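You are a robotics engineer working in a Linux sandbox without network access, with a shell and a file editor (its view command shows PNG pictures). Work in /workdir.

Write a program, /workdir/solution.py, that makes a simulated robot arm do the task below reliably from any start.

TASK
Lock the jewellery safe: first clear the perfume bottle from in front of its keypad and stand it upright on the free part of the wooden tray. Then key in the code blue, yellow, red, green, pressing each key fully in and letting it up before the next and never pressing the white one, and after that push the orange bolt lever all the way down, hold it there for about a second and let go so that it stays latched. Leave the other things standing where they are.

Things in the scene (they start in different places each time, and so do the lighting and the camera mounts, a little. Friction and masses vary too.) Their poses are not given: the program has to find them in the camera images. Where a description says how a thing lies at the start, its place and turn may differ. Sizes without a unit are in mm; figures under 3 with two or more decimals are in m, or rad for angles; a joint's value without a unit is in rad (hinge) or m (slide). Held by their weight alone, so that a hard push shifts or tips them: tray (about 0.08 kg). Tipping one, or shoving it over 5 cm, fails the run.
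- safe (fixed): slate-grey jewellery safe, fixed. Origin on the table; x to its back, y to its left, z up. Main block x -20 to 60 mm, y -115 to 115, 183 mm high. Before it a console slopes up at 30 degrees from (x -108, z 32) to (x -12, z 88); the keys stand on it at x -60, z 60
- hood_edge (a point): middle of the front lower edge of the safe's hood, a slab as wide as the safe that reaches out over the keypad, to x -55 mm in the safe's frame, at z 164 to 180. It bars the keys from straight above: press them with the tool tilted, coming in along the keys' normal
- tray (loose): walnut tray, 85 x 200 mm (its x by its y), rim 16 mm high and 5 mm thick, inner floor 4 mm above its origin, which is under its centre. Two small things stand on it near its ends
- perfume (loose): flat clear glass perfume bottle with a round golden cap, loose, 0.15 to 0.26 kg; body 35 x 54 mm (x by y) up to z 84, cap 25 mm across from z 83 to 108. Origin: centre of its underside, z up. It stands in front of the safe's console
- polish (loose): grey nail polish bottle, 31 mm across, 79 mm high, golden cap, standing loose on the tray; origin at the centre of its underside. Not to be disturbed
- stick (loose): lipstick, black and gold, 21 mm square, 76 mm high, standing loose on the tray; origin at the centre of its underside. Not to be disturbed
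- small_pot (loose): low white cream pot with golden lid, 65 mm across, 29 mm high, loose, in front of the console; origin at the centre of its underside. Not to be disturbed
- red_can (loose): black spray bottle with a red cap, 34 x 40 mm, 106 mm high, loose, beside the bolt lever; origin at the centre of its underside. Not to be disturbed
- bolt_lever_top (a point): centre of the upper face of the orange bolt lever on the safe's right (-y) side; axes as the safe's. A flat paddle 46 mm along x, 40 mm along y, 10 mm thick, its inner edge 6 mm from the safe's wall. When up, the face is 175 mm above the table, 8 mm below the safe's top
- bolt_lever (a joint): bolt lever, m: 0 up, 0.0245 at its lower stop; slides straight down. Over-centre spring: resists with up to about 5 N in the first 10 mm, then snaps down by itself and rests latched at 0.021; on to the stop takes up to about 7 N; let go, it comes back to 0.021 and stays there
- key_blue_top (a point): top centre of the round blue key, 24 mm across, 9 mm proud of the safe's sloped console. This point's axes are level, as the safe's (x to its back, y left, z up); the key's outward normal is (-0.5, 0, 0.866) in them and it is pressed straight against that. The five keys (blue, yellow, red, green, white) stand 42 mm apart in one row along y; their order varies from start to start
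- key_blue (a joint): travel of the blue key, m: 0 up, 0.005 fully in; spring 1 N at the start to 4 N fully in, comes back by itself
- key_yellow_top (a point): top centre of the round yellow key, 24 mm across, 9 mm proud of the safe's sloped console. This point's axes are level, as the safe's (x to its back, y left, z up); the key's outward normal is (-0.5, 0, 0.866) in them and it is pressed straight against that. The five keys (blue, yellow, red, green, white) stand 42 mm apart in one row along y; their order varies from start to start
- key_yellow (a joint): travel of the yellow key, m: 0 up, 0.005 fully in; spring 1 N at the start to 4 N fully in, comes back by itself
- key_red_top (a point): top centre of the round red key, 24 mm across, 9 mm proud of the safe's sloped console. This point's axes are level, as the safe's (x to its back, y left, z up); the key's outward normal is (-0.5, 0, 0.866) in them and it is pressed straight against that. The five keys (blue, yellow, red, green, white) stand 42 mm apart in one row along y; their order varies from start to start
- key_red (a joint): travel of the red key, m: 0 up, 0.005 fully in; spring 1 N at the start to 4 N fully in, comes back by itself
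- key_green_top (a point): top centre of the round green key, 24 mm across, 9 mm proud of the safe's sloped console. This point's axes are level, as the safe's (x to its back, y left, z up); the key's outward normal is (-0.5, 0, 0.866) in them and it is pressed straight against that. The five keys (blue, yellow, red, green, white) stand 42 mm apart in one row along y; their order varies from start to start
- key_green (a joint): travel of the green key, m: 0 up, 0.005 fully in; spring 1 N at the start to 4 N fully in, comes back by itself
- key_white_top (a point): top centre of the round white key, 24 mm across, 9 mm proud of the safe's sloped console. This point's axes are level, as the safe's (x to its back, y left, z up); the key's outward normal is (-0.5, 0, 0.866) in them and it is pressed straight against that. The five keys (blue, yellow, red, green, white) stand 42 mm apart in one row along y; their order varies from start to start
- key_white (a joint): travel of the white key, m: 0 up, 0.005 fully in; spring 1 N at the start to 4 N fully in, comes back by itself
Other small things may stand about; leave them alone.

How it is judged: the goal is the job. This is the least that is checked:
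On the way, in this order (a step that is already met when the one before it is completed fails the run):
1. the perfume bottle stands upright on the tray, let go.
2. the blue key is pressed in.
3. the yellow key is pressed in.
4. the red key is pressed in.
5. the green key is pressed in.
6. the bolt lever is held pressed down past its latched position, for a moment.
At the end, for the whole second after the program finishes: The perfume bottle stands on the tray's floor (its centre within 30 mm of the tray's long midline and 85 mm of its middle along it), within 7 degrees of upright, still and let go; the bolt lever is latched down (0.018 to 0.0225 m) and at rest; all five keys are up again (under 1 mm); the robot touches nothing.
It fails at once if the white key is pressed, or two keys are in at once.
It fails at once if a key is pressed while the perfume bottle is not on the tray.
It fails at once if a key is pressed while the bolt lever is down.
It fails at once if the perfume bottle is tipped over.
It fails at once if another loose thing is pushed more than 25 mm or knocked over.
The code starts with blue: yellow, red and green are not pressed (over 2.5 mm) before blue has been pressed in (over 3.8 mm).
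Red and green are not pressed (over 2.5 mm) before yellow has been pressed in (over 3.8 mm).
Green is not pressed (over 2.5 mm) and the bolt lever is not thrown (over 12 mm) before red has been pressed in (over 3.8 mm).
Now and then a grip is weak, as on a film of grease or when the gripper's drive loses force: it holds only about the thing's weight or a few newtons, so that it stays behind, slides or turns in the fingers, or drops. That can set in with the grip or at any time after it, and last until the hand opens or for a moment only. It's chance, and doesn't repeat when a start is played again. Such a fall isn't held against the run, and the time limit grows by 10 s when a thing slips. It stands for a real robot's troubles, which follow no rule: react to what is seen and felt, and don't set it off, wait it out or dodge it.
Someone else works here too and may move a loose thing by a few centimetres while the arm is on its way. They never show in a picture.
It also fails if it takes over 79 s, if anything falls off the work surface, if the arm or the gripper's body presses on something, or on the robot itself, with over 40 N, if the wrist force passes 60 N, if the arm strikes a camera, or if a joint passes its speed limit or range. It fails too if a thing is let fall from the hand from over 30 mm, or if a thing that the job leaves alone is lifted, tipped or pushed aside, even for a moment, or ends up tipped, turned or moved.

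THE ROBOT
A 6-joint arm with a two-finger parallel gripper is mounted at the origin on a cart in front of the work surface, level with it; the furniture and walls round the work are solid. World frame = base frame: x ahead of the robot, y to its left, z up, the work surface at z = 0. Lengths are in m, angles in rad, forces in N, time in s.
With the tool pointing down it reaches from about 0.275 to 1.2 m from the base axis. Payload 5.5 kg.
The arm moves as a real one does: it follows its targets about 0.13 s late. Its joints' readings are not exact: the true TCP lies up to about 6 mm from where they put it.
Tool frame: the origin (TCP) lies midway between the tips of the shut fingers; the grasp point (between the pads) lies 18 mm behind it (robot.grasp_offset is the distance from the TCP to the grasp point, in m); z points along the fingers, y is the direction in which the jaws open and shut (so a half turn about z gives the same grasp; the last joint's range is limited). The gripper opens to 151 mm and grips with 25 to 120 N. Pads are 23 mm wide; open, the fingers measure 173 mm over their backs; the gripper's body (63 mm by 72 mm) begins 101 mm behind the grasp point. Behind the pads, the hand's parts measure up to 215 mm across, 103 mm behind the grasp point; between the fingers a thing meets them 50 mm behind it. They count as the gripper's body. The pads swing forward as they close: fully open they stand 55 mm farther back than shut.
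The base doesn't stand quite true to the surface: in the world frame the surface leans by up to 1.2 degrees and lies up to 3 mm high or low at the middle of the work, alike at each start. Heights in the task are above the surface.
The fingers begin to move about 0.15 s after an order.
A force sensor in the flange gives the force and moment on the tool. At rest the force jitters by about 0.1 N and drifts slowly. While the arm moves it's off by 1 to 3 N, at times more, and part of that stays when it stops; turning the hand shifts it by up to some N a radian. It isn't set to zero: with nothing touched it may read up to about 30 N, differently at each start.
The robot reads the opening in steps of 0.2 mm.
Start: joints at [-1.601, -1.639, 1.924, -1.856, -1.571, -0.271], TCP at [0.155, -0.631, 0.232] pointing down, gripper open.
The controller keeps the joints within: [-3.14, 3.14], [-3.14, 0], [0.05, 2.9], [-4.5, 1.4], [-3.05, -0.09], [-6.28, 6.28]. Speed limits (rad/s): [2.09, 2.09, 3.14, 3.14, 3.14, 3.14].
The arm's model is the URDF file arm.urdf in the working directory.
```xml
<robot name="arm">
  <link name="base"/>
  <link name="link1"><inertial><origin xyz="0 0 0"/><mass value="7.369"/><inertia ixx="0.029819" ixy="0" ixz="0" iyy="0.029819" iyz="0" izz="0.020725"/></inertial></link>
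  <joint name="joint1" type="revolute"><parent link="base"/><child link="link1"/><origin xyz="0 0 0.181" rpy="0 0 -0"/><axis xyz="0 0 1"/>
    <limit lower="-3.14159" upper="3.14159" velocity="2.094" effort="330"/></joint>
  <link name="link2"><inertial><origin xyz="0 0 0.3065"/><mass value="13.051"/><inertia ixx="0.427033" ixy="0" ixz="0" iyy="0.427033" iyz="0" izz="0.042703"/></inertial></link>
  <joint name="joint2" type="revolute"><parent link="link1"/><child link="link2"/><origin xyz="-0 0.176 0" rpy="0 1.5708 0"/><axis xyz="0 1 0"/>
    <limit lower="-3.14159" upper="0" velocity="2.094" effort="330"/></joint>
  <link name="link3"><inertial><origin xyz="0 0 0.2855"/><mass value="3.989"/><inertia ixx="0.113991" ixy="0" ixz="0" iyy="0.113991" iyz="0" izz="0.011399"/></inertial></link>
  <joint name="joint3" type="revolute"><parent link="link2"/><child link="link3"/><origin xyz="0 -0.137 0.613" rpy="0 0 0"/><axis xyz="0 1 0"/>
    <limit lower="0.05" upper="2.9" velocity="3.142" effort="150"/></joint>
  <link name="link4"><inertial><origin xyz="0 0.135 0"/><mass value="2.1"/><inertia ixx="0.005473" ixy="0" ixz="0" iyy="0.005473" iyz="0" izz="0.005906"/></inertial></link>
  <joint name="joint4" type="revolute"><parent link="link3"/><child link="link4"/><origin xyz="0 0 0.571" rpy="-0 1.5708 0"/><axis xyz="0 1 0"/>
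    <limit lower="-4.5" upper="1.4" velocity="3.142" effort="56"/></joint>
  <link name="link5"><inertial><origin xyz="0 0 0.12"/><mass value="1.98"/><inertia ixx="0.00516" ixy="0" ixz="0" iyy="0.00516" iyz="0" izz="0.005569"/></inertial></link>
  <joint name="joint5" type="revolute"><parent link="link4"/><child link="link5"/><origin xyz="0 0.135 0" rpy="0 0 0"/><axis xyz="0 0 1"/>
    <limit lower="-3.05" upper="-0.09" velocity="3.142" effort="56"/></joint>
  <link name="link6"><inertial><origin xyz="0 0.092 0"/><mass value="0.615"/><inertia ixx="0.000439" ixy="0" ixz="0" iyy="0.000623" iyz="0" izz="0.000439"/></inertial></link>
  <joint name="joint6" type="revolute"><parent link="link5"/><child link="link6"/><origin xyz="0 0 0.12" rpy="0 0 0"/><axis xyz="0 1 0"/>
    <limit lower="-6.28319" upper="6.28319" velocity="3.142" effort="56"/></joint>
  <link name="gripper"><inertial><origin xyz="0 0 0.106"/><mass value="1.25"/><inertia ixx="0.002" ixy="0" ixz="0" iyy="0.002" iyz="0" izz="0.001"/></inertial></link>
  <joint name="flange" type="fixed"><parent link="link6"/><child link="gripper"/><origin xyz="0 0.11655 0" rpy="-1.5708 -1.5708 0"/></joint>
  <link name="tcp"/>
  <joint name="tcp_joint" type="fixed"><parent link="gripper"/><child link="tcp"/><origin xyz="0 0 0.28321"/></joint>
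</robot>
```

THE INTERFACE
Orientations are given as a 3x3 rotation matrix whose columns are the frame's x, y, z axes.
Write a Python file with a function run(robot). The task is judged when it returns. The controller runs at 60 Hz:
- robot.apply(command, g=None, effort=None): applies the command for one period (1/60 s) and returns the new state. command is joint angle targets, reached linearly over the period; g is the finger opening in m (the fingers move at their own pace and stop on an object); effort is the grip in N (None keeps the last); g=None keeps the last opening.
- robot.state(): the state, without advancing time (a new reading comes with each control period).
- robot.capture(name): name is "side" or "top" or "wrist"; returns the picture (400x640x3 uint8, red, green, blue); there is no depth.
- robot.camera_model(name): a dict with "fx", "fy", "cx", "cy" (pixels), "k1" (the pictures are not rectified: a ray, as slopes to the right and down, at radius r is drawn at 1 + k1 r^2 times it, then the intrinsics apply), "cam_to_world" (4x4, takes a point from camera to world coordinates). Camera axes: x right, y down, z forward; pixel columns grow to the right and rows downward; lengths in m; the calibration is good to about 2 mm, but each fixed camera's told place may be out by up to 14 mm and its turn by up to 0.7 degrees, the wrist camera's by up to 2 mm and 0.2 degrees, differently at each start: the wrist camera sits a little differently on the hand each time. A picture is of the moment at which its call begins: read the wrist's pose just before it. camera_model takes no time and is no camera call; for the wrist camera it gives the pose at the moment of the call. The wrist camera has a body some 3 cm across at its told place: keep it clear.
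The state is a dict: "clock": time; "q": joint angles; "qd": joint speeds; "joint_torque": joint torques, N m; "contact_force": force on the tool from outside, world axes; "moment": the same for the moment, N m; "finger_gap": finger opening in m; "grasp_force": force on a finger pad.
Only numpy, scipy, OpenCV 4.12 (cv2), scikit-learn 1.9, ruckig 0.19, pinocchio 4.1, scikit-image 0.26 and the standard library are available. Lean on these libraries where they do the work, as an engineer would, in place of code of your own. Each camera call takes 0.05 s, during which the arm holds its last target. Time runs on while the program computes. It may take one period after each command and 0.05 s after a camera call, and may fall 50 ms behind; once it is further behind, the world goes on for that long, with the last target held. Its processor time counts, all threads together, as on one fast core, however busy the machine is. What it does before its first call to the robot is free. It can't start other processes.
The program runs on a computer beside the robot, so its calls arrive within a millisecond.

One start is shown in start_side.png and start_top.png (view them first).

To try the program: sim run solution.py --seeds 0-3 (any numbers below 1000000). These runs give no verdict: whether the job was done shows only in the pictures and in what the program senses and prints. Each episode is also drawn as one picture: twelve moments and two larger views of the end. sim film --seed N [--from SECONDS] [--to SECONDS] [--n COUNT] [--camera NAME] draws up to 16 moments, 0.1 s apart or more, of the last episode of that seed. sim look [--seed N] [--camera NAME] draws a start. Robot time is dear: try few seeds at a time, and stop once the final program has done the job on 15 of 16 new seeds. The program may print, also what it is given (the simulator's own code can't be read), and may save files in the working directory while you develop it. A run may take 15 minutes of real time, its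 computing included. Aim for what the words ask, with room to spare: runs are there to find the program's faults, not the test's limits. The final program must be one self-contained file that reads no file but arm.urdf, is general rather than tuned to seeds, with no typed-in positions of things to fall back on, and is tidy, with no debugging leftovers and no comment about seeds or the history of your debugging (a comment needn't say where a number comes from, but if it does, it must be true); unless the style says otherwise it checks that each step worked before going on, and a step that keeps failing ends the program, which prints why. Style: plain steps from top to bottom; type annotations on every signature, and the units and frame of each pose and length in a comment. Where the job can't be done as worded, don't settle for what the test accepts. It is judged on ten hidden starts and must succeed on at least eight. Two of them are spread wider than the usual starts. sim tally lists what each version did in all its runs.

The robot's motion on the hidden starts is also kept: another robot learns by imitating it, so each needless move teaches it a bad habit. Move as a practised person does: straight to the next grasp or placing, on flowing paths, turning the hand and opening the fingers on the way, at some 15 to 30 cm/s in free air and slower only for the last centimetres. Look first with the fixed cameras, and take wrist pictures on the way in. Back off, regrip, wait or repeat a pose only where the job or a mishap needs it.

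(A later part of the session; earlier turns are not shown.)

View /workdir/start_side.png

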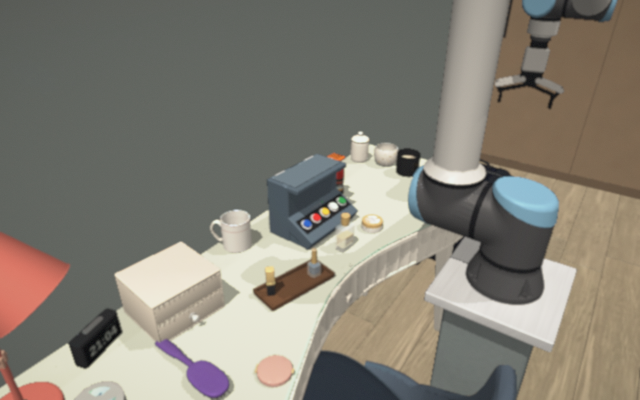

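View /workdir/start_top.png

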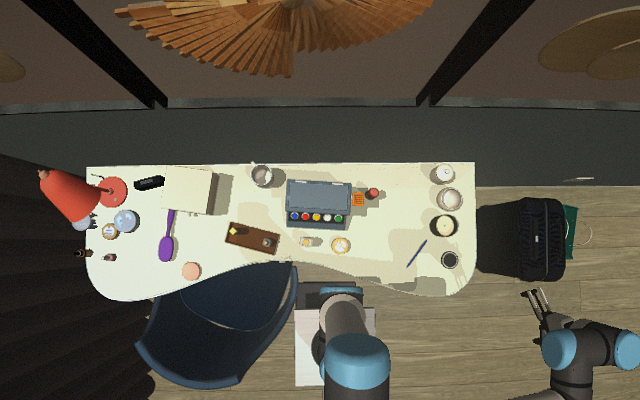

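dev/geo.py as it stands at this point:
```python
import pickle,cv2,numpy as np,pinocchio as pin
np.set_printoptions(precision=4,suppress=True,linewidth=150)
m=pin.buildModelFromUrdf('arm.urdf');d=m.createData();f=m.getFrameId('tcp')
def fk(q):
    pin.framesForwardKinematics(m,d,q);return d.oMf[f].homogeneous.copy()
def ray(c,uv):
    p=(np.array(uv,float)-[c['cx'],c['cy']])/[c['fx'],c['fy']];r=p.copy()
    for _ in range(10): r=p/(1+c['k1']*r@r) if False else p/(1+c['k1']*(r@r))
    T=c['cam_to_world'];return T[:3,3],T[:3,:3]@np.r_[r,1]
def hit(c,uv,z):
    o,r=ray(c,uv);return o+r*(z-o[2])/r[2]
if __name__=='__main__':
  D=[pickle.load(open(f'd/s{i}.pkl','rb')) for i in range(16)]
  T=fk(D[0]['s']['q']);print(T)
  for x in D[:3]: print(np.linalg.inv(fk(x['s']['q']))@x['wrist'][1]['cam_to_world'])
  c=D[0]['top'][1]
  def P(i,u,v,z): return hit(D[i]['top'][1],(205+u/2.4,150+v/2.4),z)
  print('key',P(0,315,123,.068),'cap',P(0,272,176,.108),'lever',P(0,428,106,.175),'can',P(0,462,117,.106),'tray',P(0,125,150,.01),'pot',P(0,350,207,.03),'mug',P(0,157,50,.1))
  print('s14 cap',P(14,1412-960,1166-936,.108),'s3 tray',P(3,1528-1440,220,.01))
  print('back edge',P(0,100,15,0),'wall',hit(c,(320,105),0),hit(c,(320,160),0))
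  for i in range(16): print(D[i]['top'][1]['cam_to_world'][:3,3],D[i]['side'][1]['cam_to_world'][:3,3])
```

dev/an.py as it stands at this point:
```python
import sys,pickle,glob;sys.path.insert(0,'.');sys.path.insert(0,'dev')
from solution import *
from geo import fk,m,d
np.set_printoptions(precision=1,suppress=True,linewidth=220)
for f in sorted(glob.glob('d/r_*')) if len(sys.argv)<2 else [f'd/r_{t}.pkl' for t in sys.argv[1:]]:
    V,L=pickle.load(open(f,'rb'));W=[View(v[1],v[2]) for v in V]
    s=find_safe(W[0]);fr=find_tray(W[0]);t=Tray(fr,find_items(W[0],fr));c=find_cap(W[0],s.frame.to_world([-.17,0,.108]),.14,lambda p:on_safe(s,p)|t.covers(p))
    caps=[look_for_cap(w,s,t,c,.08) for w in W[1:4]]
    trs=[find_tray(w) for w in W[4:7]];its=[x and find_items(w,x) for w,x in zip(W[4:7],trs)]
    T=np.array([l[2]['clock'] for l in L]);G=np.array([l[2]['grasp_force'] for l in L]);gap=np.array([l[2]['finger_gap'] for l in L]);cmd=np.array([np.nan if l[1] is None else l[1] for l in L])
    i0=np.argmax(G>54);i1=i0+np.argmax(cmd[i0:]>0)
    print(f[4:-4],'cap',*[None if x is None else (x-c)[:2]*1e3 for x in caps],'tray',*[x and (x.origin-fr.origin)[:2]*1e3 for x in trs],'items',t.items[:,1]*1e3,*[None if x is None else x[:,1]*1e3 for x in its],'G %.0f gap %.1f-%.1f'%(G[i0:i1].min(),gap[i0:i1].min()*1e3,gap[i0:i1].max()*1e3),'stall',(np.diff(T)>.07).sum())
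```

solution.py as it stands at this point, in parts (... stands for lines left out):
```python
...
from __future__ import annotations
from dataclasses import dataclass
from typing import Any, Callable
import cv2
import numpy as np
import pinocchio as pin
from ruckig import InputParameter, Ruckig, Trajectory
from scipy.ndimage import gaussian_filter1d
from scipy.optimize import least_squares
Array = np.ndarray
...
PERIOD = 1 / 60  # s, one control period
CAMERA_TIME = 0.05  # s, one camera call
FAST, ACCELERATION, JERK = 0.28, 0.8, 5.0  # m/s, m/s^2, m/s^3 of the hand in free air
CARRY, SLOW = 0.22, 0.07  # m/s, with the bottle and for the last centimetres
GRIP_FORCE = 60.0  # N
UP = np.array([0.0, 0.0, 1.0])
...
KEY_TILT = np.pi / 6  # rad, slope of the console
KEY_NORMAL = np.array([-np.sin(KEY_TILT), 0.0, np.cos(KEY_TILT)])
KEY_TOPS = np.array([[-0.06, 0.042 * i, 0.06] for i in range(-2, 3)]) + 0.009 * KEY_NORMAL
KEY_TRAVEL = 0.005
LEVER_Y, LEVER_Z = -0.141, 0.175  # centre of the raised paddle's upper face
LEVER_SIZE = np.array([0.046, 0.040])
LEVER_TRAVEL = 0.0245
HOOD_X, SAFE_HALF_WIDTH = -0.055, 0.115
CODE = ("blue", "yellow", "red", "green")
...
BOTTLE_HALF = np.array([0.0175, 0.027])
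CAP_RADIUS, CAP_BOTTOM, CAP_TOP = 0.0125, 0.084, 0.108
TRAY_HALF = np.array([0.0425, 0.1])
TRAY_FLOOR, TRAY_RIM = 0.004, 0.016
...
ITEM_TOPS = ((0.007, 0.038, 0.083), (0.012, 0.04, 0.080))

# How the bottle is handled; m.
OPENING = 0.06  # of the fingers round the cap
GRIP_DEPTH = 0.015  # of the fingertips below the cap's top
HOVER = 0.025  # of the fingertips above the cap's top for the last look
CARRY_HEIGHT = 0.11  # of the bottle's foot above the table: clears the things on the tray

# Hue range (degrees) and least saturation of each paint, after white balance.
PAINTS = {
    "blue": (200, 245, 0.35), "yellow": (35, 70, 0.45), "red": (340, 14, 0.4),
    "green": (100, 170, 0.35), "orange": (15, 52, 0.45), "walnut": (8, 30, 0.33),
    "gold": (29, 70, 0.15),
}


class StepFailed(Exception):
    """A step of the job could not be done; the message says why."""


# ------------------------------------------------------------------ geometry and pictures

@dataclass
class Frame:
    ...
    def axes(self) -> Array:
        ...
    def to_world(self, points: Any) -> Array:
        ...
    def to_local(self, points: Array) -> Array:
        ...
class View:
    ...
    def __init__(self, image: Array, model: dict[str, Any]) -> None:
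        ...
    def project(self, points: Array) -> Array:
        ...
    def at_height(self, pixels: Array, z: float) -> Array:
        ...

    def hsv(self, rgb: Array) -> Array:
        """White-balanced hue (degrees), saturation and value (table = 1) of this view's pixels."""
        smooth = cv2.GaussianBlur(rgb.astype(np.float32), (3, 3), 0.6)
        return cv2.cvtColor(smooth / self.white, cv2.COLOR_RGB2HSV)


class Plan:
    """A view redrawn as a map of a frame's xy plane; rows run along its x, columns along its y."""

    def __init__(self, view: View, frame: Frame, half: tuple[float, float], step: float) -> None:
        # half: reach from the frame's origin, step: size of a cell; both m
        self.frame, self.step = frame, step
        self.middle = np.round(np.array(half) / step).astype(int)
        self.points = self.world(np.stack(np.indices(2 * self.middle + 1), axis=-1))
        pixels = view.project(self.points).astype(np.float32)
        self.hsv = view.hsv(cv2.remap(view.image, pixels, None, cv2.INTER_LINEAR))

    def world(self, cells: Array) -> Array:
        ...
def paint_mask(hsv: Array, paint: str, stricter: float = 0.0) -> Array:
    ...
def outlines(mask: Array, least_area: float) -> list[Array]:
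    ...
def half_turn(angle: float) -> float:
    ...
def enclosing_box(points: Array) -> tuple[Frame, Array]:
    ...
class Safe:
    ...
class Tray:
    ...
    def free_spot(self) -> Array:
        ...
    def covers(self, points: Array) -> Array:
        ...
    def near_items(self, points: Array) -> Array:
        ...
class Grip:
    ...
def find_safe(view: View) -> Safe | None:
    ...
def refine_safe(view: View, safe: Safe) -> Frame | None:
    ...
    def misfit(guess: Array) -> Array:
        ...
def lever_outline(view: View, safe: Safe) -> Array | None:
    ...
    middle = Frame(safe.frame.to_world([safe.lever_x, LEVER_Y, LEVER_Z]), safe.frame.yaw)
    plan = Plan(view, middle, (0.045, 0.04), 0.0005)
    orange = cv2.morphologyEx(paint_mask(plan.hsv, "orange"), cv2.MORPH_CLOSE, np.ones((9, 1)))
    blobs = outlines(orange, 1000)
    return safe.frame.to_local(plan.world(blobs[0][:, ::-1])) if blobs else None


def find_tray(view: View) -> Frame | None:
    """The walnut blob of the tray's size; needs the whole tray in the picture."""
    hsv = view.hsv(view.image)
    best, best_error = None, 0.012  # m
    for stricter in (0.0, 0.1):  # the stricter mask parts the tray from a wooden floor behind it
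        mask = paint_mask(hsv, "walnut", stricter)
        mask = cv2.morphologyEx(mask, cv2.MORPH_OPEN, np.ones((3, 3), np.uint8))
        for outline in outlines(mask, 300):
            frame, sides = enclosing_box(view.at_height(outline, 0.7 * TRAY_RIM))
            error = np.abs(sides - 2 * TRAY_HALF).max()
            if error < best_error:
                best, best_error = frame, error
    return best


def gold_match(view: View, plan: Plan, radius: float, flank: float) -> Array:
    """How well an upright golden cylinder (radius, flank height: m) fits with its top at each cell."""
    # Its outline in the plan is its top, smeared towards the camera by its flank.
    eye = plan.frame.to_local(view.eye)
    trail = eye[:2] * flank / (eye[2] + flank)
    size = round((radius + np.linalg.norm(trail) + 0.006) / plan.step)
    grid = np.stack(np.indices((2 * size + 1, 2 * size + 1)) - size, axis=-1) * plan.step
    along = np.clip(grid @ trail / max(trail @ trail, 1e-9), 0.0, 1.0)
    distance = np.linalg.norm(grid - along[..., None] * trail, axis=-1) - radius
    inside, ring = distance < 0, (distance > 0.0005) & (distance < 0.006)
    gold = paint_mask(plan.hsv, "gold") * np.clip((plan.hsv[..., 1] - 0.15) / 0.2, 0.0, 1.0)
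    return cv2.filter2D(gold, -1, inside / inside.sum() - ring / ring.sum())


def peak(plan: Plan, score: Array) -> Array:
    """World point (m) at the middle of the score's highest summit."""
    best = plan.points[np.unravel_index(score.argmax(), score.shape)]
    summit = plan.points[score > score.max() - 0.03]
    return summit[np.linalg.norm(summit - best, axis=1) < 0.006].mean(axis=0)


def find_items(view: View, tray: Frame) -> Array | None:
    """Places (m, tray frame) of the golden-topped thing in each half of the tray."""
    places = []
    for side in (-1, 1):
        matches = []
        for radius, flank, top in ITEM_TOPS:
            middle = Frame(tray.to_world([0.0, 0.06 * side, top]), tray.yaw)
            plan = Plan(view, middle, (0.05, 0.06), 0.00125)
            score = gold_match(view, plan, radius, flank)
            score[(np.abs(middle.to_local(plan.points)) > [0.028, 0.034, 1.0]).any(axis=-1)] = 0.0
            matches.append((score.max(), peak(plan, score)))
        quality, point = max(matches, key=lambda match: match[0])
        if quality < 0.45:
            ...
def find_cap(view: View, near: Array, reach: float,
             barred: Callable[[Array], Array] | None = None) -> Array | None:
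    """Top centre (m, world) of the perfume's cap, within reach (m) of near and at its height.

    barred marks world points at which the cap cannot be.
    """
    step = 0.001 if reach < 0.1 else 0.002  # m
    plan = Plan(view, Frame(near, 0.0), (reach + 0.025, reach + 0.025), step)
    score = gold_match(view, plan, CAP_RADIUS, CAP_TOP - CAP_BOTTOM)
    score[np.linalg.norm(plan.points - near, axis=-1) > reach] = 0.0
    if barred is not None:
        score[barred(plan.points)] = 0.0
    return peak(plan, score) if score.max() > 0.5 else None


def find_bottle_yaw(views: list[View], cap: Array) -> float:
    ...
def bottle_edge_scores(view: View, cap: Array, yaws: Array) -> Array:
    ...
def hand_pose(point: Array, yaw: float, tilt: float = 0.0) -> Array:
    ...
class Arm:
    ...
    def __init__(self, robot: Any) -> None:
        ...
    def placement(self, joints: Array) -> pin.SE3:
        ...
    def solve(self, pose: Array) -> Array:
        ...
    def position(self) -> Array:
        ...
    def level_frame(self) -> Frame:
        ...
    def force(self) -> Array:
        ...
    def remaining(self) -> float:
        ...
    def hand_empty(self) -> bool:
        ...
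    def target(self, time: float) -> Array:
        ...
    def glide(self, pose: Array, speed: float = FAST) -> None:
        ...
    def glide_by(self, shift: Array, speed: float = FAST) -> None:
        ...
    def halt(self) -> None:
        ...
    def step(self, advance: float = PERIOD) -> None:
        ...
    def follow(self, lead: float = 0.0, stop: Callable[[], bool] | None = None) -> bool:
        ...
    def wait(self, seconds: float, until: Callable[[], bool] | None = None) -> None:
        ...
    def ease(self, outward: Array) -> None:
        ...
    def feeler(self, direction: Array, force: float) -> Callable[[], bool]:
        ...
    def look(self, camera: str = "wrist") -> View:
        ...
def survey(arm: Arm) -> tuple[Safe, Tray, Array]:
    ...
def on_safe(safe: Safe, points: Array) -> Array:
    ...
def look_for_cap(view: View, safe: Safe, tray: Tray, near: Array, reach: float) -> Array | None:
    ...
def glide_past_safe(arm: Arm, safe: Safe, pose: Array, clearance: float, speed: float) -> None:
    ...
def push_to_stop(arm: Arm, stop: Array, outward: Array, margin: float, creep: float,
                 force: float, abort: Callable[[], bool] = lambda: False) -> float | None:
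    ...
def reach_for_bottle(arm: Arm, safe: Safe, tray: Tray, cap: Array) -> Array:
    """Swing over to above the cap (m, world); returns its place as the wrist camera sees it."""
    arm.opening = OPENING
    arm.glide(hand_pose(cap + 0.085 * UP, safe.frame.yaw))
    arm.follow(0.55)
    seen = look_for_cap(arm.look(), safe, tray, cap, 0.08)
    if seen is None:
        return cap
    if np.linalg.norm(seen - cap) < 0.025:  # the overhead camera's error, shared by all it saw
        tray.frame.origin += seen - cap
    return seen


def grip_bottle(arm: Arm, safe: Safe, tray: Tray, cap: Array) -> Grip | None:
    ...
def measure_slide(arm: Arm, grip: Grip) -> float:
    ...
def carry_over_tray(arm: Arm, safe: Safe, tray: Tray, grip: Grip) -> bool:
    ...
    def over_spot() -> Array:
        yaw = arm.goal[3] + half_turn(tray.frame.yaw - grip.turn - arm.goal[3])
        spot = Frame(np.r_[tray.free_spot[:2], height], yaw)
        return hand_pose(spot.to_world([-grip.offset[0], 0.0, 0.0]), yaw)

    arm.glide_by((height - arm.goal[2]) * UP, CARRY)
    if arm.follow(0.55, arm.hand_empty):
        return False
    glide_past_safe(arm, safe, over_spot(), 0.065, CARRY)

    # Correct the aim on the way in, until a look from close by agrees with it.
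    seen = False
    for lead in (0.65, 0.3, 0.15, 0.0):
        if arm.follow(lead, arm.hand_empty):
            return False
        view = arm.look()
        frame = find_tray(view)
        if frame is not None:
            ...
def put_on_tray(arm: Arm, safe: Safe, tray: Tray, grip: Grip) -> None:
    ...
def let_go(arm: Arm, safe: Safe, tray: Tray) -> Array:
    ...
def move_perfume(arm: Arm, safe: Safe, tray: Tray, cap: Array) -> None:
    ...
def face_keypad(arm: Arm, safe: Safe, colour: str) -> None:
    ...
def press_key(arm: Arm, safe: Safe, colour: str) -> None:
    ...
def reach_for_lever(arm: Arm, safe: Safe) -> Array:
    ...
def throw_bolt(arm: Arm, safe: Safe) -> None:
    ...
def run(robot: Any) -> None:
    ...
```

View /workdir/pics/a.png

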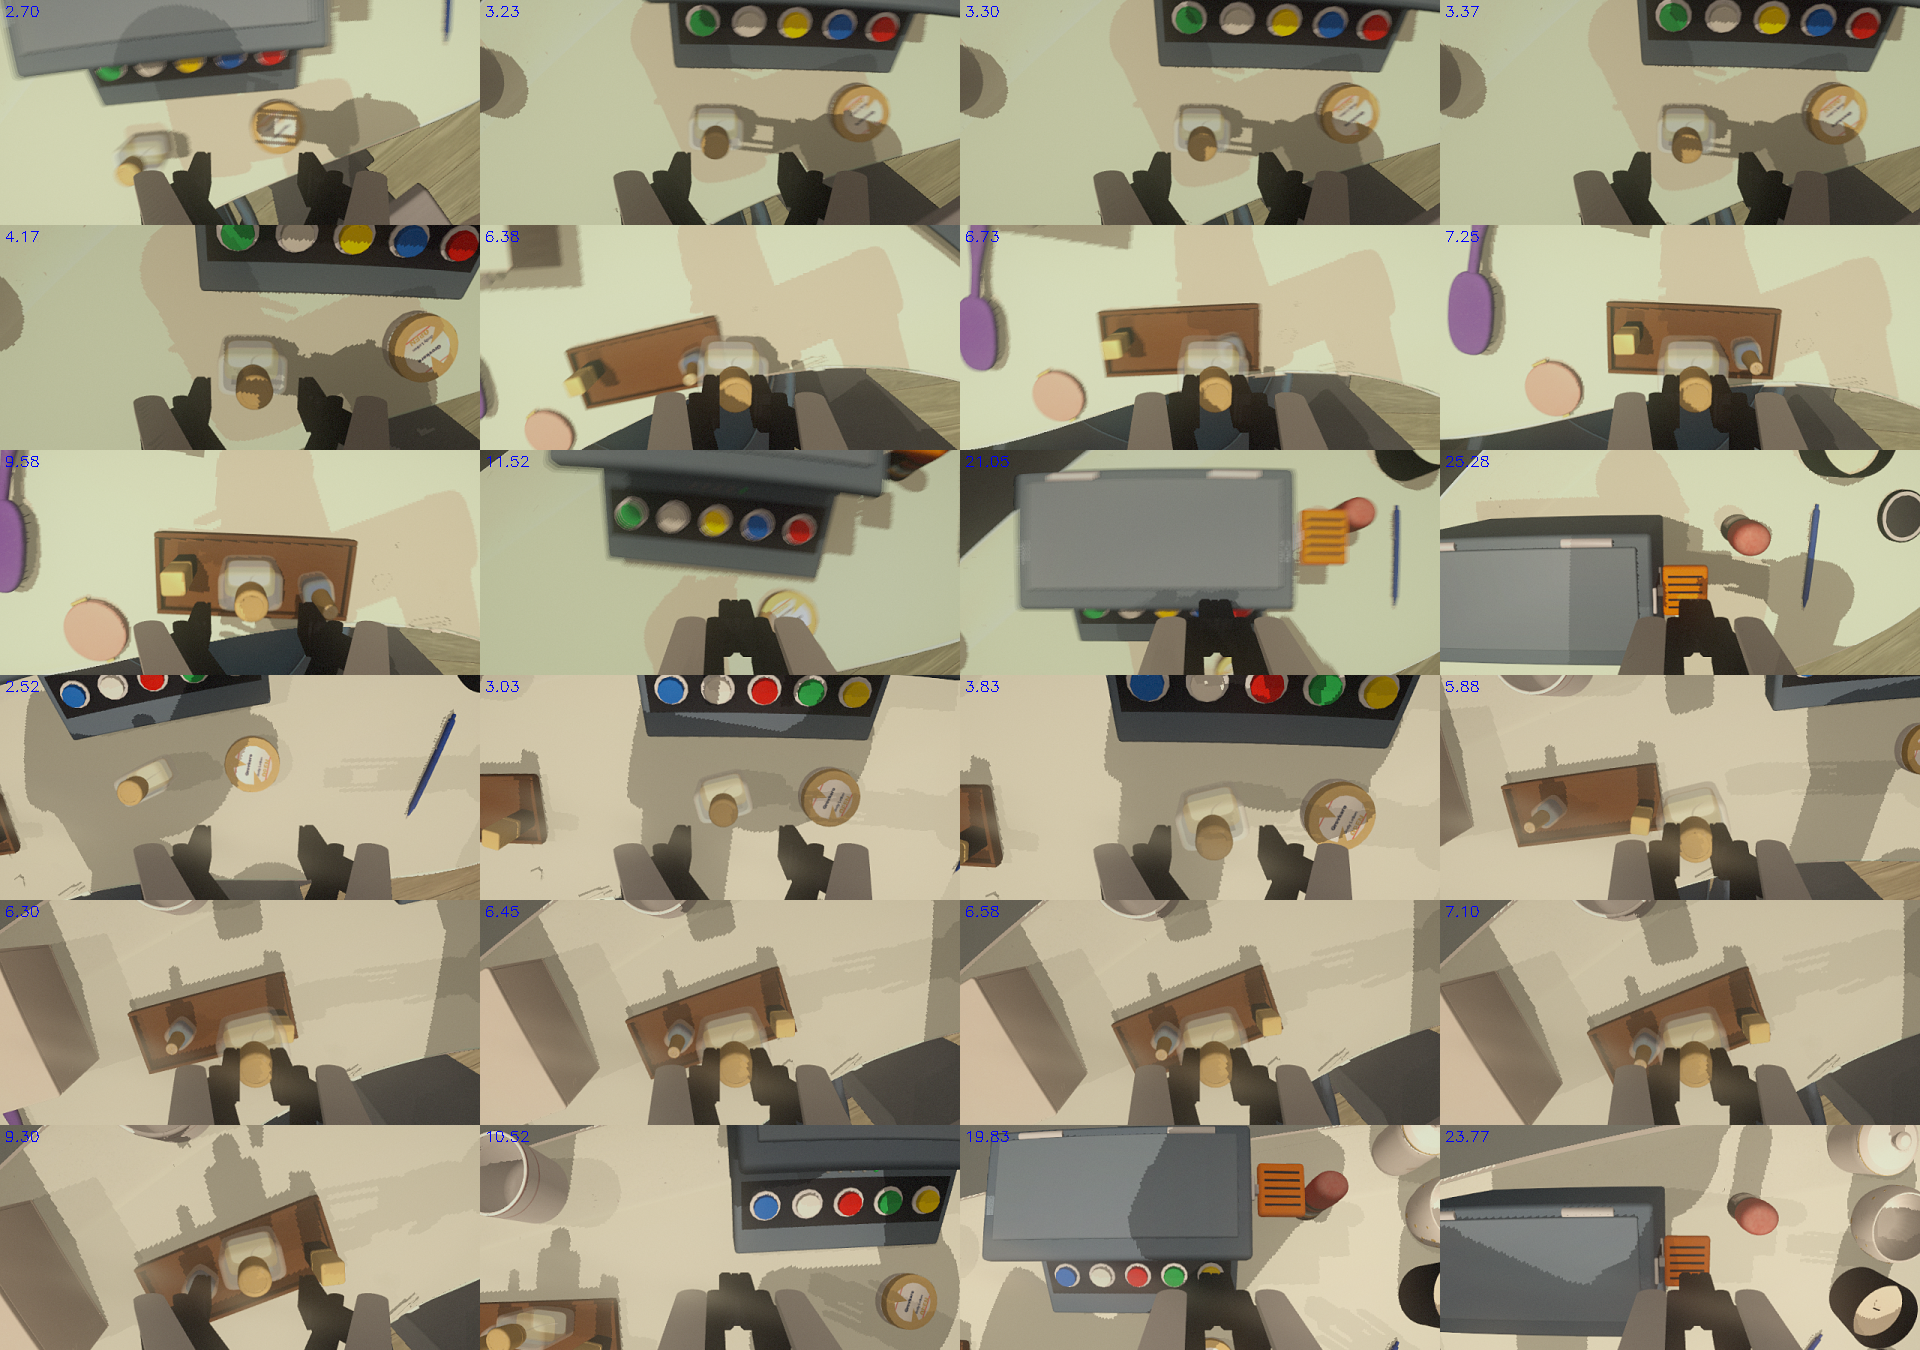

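```bash
cd /workdir; cat > dev/st.py <<'E'
import sys,pickle,glob;sys.path.insert(0,'.');sys.path.insert(0,'dev')
from solution import *
from geo import fk
np.set_printoptions(precision=2,suppress=True,linewidth=220)
def st(v,P):
    uv=v.project(P).astype('f4');x=cv2.remap(cv2.blur(v.image,(3,3)),uv,None,1).astype('f4')
    a=cv2.cvtColor(x/255,cv2.COLOR_RGB2HSV).reshape(-1,3);b=cv2.cvtColor(x/v.white,cv2.COLOR_RGB2HSV).reshape(-1,3)
    q=lambda z:np.percentile(z,[10,90])
    return 'raw h %2d-%2d s %.2f-%.2f wb h %2d-%2d s %.2f-%.2f'%(*q(a[:,0]),*q(a[:,1]),*q(b[:,0]),*q(b[:,1]))
g=np.stack([*np.meshgrid(np.linspace(-1,1,12),np.linspace(-1,1,12)),np.zeros((12,12))],-1)
for f in sorted(glob.glob('d/r_*')):
    V,L=pickle.load(open(f,'rb'));W=[View(v[1],v[2]) for v in V]
    T=np.array([l[2]['clock'] for l in L]);G=np.array([l[2]['grasp_force'] for l in L]);cmd=np.array([np.nan if l[1] is None else l[1] for l in L])
    i0=np.argmax(G>54);i1=i0+np.argmax(cmd[i0:]>0);c=fk(L[i0][2]['q'])[:3,3];c[2]=.11;p=fk(L[i1][2]['q'])[:3,3];p[2]=.114
    k0=max(k for k,v in enumerate(V) if v[3]<T[i0]);k1=min(k for k,v in enumerate(V) if v[3]>T[i1])
    print(f[4:-4],W[k0].white,'cap',st(W[k0-1],c+g*.007),'| on tray',st(W[k1],p+g*.007),'| tray',st(W[k0+1],np.r_[p[:2],.006]+g*.015))
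E
python dev/st.py
```

```text
3935015 [210. 200. 171.] cap raw h 35-36 s 0.47-0.48 wb h 34-36 s 0.35-0.37 | on tray raw h 37-38 s 0.47-0.50 wb h 36-38 s 0.35-0.38 | tray raw h 24-26 s 0.56-0.58 wb h 22-24 s 0.46-0.49
3978165 [186. 189. 156.] cap raw h 36-38 s 0.48-0.52 wb h 28-31 s 0.38-0.43 | on tray raw h 38-39 s 0.50-0.52 wb h 31-33 s 0.42-0.44 | tray raw h 26-28 s 0.58-0.61 wb h 21-23 s 0.52-0.55
3980104 [196. 183. 150.] cap raw h 37-38 s 0.53-0.54 wb h 37-38 s 0.39-0.41 | on tray raw h 35-36 s 0.54-0.55 wb h 35-36 s 0.41-0.44 | tray raw h 23-26 s 0.63-0.67 wb h 20-24 s 0.53-0.57
4021549 [193. 184. 156.] cap raw h 37-39 s 0.47-0.48 wb h 36-38 s 0.34-0.36 | on tray raw h 35-37 s 0.48-0.50 wb h 34-36 s 0.38-0.40 | tray raw h 25-27 s 0.51-0.58 wb h 22-24 s 0.41-0.49
4026582 [159. 163. 144.] cap raw h 47-51 s 0.45-0.48 wb h 42-47 s 0.39-0.43 | on tray raw h 45-52 s 0.43-0.48 wb h 40-46 s 0.38-0.43 | tray raw h 24-26 s 0.65-0.67 wb h 21-23 s 0.62-0.65
4038510 [215. 202. 169.] cap raw h 41-46 s 0.42-0.44 wb h 44-52 s 0.25-0.29 | on tray raw h 35-36 s 0.50-0.52 wb h 34-36 s 0.36-0.39 | tray raw h 24-27 s 0.52-0.58 wb h 20-25 s 0.40-0.47
4045354 [208. 210. 180.] cap raw h 38-39 s 0.49-0.50 wb h 33-35 s 0.41-0.42 | on tray raw h 37-44 s 0.45-0.54 wb h 32-39 s 0.37-0.47 | tray raw h 23-26 s 0.61-0.65 wb h 19-22 s 0.55-0.60
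4052326 [208. 211. 185.] cap raw h 36-37 s 0.51-0.52 wb h 32-33 s 0.45-0.46 | on tray raw h 36-38 s 0.50-0.52 wb h 32-33 s 0.44-0.47 | tray raw h 23-26 s 0.60-0.64 wb h 19-22 s 0.56-0.60
4079533 [209. 200. 171.] cap raw h 36-40 s 0.50-0.55 wb h 35-39 s 0.39-0.46 | on tray raw h 36-38 s 0.52-0.54 wb h 35-37 s 0.42-0.45 | tray raw h 25-27 s 0.62-0.64 wb h 23-25 s 0.55-0.57
4116359 [212. 202. 170.] cap raw h 36-39 s 0.43-0.46 wb h 34-38 s 0.30-0.33 | on tray raw h 35-39 s 0.47-0.50 wb h 34-39 s 0.35-0.39 | tray raw h 26-27 s 0.57-0.60 wb h 23-25 s 0.48-0.50
4122312 [211. 216. 198.] cap raw h 37-39 s 0.42-0.45 wb h 32-34 s 0.37-0.41 | on tray raw h 37-39 s 0.40-0.43 wb h 33-35 s 0.36-0.40 | tray raw h 26-28 s 0.52-0.54 wb h 22-24 s 0.49-0.51
4189742 [199. 203. 177.] cap raw h 35-36 s 0.54-0.56 wb h 30-32 s 0.48-0.50 | on tray raw h 35-36 s 0.53-0.56 wb h 30-32 s 0.48-0.50 | tray raw h 25-27 s 0.63-0.65 wb h 21-23 s 0.58-0.60
4245454 [212. 200. 167.] cap raw h 36-38 s 0.47-0.49 wb h 35-39 s 0.33-0.35 | on tray raw h 35-37 s 0.50-0.52 wb h 34-37 s 0.37-0.39 | tray raw h 25-26 s 0.59-0.62 wb h 23-25 s 0.48-0.52
4316840 [225. 216. 185.] cap raw h 35-37 s 0.52-0.54 wb h 34-36 s 0.41-0.44 | on tray raw h 35-37 s 0.52-0.55 wb h 34-36 s 0.42-0.45 | tray raw h 25-27 s 0.62-0.64 wb h 23-25 s 0.54-0.56
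4345005 [193. 184. 157.] cap raw h 35-38 s 0.50-0.54 wb h 34-38 s 0.39-0.44 | on tray raw h 35-39 s 0.48-0.54 wb h 35-39 s 0.37-0.43 | tray raw h 24-37 s 0.40-0.65 wb h 22-35 s 0.26-0.57
4370413 [201. 189. 155.] cap raw h 37-38 s 0.49-0.51 wb h 37-38 s 0.34-0.36 | on tray raw h 38-39 s 0.48-0.49 wb h 38-39 s 0.35-0.36 | tray raw h 25-26 s 0.62-0.64 wb h 23-25 s 0.52-0.54
4374311 [206. 196. 167.] cap raw h 35-38 s 0.49-0.55 wb h 35-38 s 0.37-0.45 | on tray raw h 38-39 s 0.49-0.50 wb h 37-39 s 0.37-0.39 | tray raw h 25-26 s 0.62-0.64 wb h 22-24 s 0.53-0.56
```

```bash
cd /workdir; python - <<'E'
s=open('solution.py').read()
a=s.index('        """White-balanced hue');b=s.index('class Plan')
s=s[:a]+'''        """Hue (degrees) of this view's pixels, and saturation and value against the table's."""
        smooth = cv2.GaussianBlur(rgb.astype(np.float32), (3, 3), 0.6)
        hsv = cv2.cvtColor(smooth / self.white, cv2.COLOR_RGB2HSV)
        hsv[..., 0] = cv2.cvtColor(smooth, cv2.COLOR_RGB2HSV)[..., 0]
        return hsv


'''+s[b:]
s=s.replace("        self.hsv = view.hsv(cv2.remap(view.image, pixels, None, cv2.INTER_LINEAR))","        self.rgb = cv2.remap(view.image, pixels, None, cv2.INTER_LINEAR)\n        self.hsv = view.hsv(self.rgb)")
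a=s.index('# Hue range');b=s.index('class StepFailed')
s=s[:a]+'''# Hue range (degrees) and least saturation of each paint.
PAINTS = {
    "blue": (190, 245, 0.3), "yellow": (36, 70, 0.35), "red": (340, 16, 0.3),
    "green": (95, 170, 0.25), "orange": (17, 54, 0.4), "walnut": (8, 33, 0.33),
    "gold": (31, 72, 0.12),
}


'''+s[b:]
s=s.replace("(plan.hsv[..., 1] - 0.15) / 0.2","(plan.hsv[..., 1] - 0.12) / 0.2")
a=s.index('def find_tray');b=s.index('def gold_match')
s=s[:a]+'''def find_tray(view: View) -> Frame | None:
    """From above: the walnut blob nearest to the tray's size, refined by its edges."""
    hsv = view.hsv(view.image)
    best, best_error = None, 0.03  # m
    for stricter in (-0.1, 0.0, 0.1):  # glare pales the tray; a wooden floor may lie behind it
        mask = paint_mask(hsv, "walnut", stricter)
        mask = cv2.morphologyEx(mask, cv2.MORPH_OPEN, np.ones((3, 3), np.uint8))
        for outline in outlines(mask, 300):
            frame, sides = enclosing_box(view.at_height(outline, TRAY_RIM))
            error = np.abs(sides - 2 * TRAY_HALF).max()
            if error < best_error:
                best, best_error = frame, error
    return None if best is None else track_tray(view, best)


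def track_tray(view: View, guess: Frame) -> Frame | None:
    """The tray within 6 cm and 24 degrees of guess, by its four edges; parts may be hidden."""
    step = 0.00125  # m
    rim = Frame(np.r_[guess.origin[:2], TRAY_RIM], guess.yaw)
    plan = Plan(view, rim, tuple(TRAY_HALF + 0.065), step)
    rgb = cv2.GaussianBlur(plan.rgb.astype(np.float32), (0, 0), 0.8) + 10.0
    redness = np.maximum(np.log(rgb[..., 0] / rgb[..., 1]), 0.05)  # much the same in shade and light
    rows, columns = np.round(TRAY_HALF / step).astype(int)
    turns, scores = np.arange(-24.0, 25.0, 2.0), []  # degrees
    for turn in turns:
        warp = cv2.getRotationMatrix2D(plan.middle[::-1].astype(float), -turn, 1.0)
        turned = cv2.warpAffine(redness, warp, redness.shape[::-1], borderValue=0.05)
        down = np.tanh((np.roll(turned, 2, axis=0) - np.roll(turned, -2, axis=0)) / 0.15)
        right = np.tanh((np.roll(turned, 2, axis=1) - np.roll(turned, -2, axis=1)) / 0.15)
        long_edges = cv2.blur(down, (2 * columns + 1, 1))[:, columns:-columns]
        short_edges = cv2.blur(right, (1, 2 * rows + 1))[rows:-rows]
        scores.append(0.3 * (long_edges[2 * rows:] - long_edges[:-2 * rows])
                      + 0.2 * (short_edges[:, 2 * columns:] - short_edges[:, :-2 * columns]))
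    scores = np.array(scores)
    DBG.append(round(float(scores.max()),2))
    if scores.max() < 0.35:
        return None
    summit = np.argwhere(scores > 0.95 * scores.max()).mean(axis=0)
    yaw = guess.yaw + np.radians(np.interp(summit[0], range(len(turns)), turns))
    shift = (summit[1:] + [rows, columns] - plan.middle) * step
    return Frame(Frame(guess.origin, yaw).to_world([*shift, 0.0]), yaw)


'''+s[b:]
s=s.replace("""        frame = find_tray(view)
        if frame is not None:""","""        frame = track_tray(view, tray.frame)
        if frame is not None:""").replace("CODE = (","DBG=[]\nCODE = (").replace("    return peak(plan, score) if","    DBG.append(round(float(score.max()),2))\n    return peak(plan, score) if")
s=s.replace("cap + 0.085 * UP","cap + 0.1 * UP")
open('solution.py','w').write(s)
E
cat > dev/an.py <<'E'
import sys,pickle,glob,time;sys.path.insert(0,'.');sys.path.insert(0,'dev')
from solution import *
import solution
from geo import fk,m,d
DBG=getattr(solution,'DBG',[])
np.set_printoptions(precision=0,suppress=True,linewidth=220);tm=0
for f in sorted(glob.glob('d/r_*')) if len(sys.argv)<2 else [f'd/r_{t}.pkl' for t in sys.argv[1:]]:
    V,L=pickle.load(open(f,'rb'));W=[View(v[1],v[2]) for v in V]
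    T=np.array([l[2]['clock'] for l in L]);G=np.array([l[2]['grasp_force'] for l in L]);gap=np.array([l[2]['finger_gap'] for l in L]);cmd=np.array([np.nan if l[1] is None else l[1] for l in L])
    i0=np.argmax(G>54);i1=i0+np.argmax(cmd[i0:]>0);k0=max(k for k,v in enumerate(V) if v[3]<T[i0]);k1=min(k for k,v in enumerate(V) if v[3]>T[i1])
    s=find_safe(W[0]);fr=find_tray(W[0]);t=Tray(fr,find_items(W[0],fr));c=find_cap(W[0],s.frame.to_world([-.17,0,.108]),.14,lambda p:on_safe(s,p)|t.covers(p))
    caps=[look_for_cap(w,s,t,c,.08) for w in (W[1],W[2],W[k0])]
    ks=(k0+1,k0+2,k1-1);t0=time.process_time();trs=[track_tray(W[k],fr) for k in ks];its=[x and find_items(W[k],x) for k,x in zip(ks,trs)];tm=max(tm,(time.process_time()-t0)/3)
    p=look_for_cap(W[k1],s,Tray(trs[2] or fr,t.items),fk(L[i1][2]['q'])[:3,3],.09);F=refine_safe(W[k1+1],s)
    print(f[4:-4],'cap',*[None if x is None else (x-c)[:2]*1e3 for x in caps],'tray',*[x and np.r_[(x.origin-fr.origin)[:2]*1e3,np.degrees(x.yaw-fr.yaw)] for x in trs],'items',t.items[:,1]*1e3,*[None if x is None else x[:,1]*1e3 for x in its],'put',None if p is None else trs[2].to_local(p)[:2]*1e3,F and round(F.origin[2]*1e3,1),'G %.0f'%G[i0:i1].min(),'stall',(np.diff(T)>.07).sum(),'\n       ',DBG);DBG.clear()
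print(tm)
E
OMP_NUM_THREADS=1 python dev/an.py
```

```text
3935015 cap [4. 6.] [2. 6.] [2. 5.] tray [6. 8. 0.] [5. 8. 0.] [5. 9. 0.] items [-78.  43.] [-79.  42.] [-86.  42.] [-78.  41.] put [ 14. -19.] 8.1 G 60 stall 0 
        [0.91, 0.92, 0.94, 0.89, 0.79, 0.74, 0.71, 0.59, 0.79]
3978165 cap [ 7. 23.] [ 6. 22.] [ 5. 20.] tray [10. 21.  0.] [10. 24.  0.] [10. 22.  0.] items [-58.  46.] [-58.  70.] None [-60.  61.] put [-0.  6.] 9.3 G 60 stall 0 
        [0.76, 0.82, 0.78, 0.88, 0.89, 0.61, 0.61, 0.72, 0.86]
3980104 cap [26.  1.] [24.  1.] [24.  0.] tray [30.  2.  0.] [29.  2.  0.] [29.  3.  0.] items [-65.  79.] [-67.  79.] [-67.  78.] [-67.  78.] put [1. 3.] 7.9 G 60 stall 0 
        [0.86, 0.9, 0.91, 0.86, 0.84, 0.86, 0.84, 0.75, 0.9]
4021549 cap [15. -6.] [13. -6.] [13. -6.] tray [20. -5. -1.] [19. -3. -1.] [19. -2. -1.] items [-69.  65.] [-70.  66.] None [-70.  65.] put [ 1. -4.] 7.1 G 60 stall 0 
        [0.85, 0.86, 0.9, 0.87, 0.86, 0.66, 0.7, 0.71, 0.88]
4026582 cap [ 2. 10.] [ 2. 10.] [ 1. 10.] tray [ 7. 13.  0.] [ 7. 14.  0.] [ 7. 14. -0.] items [-69.  65.] [-71.  62.] [-72.  62.] [-72.  62.] put [ 1. -5.] 6.8 G 60 stall 0 
        [0.89, 0.88, 0.95, 0.91, 0.88, 0.91, 0.84, 0.82, 0.88]
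4038510 cap [ -1. -14.] [ -2. -17.] [ -2. -16.] tray [  7. -16.   0.] [  8. -15.   0.] [  8. -15.   0.] items [-75.  44.] [-74.  42.] [-76.  43.] [-76.  43.] put [  0. -17.] 5.3 G 60 stall 0 
        [0.93, 0.87, 0.88, 0.77, 0.81, 0.82, 0.77, 0.69, 0.87]
4045354 cap [-2.  3.] [-2.  1.] [-2.  1.] tray [3. 5. 0.] [ 3.  6. -0.] [2. 6. 0.] items [-69.  43.] [-70.  43.] None [-72.  43.] put [  2. -16.] 5.9 G 60 stall 0 
        [0.87, 0.86, 0.93, 0.92, 0.92, 0.91, 0.78, 0.84, 0.9]
4052326 cap [  2. -13.] [  1. -14.] [  1. -14.] tray [  3. -11.   0.] [  3. -11.   0.] [  3. -11.   0.] items [-59.  51.] [-60.  51.] [-59.  51.] [-61.  51.] put [ 0. -6.] 7.3 G 60 stall 0 
        [0.9, 0.88, 0.89, 0.92, 0.91, 0.97, 0.86, 0.81, 0.91]
4079533 cap [ 7. 16.] [ 6. 15.] [ 5. 15.] tray [15. 20. -1.] [15. 21. -1.] [14. 22. -1.] items [-67.  75.] [-69.  71.] [-70.  72.] [-70.  73.] put [ 1. -2.] 9.5 G 60 stall 0 
        [0.84, 0.88, 0.93, 0.88, 0.88, 0.9, 0.8, 0.79, 0.89]
4116359 cap [-1.  8.] [-1.  8.] [-2.  9.] tray [3. 8. 0.] [3. 8. 0.] [3. 8. 0.] items [-66.  70.] [-67.  64.] None [-67.  66.] put [4. 0.] 5.9 G 60 stall 0 
        [0.85, 0.92, 0.87, 0.82, 0.85, 0.79, 0.76, 0.69, 0.9]
4122312 cap [ -4. -26.] [ -4. -28.] [ -4. -27.] tray [  3. -26.   0.] [  3. -26.   0.] [  2. -26.   0.] items [-63.  69.] [-60.  66.] [-68.  67.] [-65.  67.] put [1. 1.] 9.4 G 60 stall 0 
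        [0.87, 0.87, 0.85, 0.9, 0.88, 0.61, 0.69, 0.7, 0.83]
4189742 cap [-11. -22.] [-12. -24.] [-12. -23.] tray [-10. -23.   0.] [-11. -22.   0.] [-11. -23.   0.] items [-64.  58.] [-66.  57.] None [-66.  57.] put [ 0. -6.] 7.5 G 60 stall 0 
        [0.88, 0.85, 0.84, 0.92, 0.9, 0.82, 0.82, 0.84, 0.91]
4245454 cap [ 11. -18.] [ 11. -19.] [ 10. -18.] tray [ 14. -17.   0.] [ 14. -16.   0.] [ 14. -16.   0.] items [-77.  78.] [-77.  73.] [-79.  74.] [-78.  75.] put [ 1. -3.] 4.9 G 60 stall 0 
        [0.92, 0.89, 0.85, 0.85, 0.86, 0.9, 0.78, 0.73, 0.87]
4316840 cap [ 1. 10.] [0. 9.] [0. 9.] tray [ 7. 11.  0.] [ 6. 12.  0.] [ 6. 13.  0.] items [-73.  45.] [-74.  43.] None [-75.  43.] put [  1. -19.] 5.7 G 60 stall 0 
        [0.94, 0.87, 0.94, 0.9, 0.89, 0.77, 0.83, 0.8, 0.87]
4345005 cap [-6. -3.] [-7. -4.] [-7. -4.] tray [-5. -9.  0.] [-5. -3.  0.] [-5. -2.  0.] items [-64.  67.] None [-66.  66.] [-66.  66.] put [ 0. -0.] 6.0 G 60 stall 0 
        [0.95, 0.87, 0.92, 0.93, 0.93, 0.55, 0.87, 0.88, 0.88]
4370413 cap [ 2. 10.] [ 1. 10.] [ 0. 10.] tray [ 2. 11.  0.] [ 2. 11.  0.] [ 2. 11.  0.] items [-62.  74.] [-63.  71.] [-67.  71.] [-63.  72.] put [1. 2.] 7.9 G 60 stall 0 
        [0.87, 0.89, 0.94, 0.92, 0.91, 0.77, 0.79, 0.81, 0.85]
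4374311 cap [-10. -11.] [-10. -11.] [-10. -10.] tray [ -7. -13.   0.] [ -6. -11.   0.] [ -6. -10.   0.] items [-78.  43.] [-75.  42.] [-77.  42.] [-77.  42.] put [ -0. -18.] 4.7 G 60 stall 0 
        [0.87, 0.87, 0.89, 0.92, 0.91, 0.89, 0.8, 0.74, 0.88]
0.0385730599999999
```

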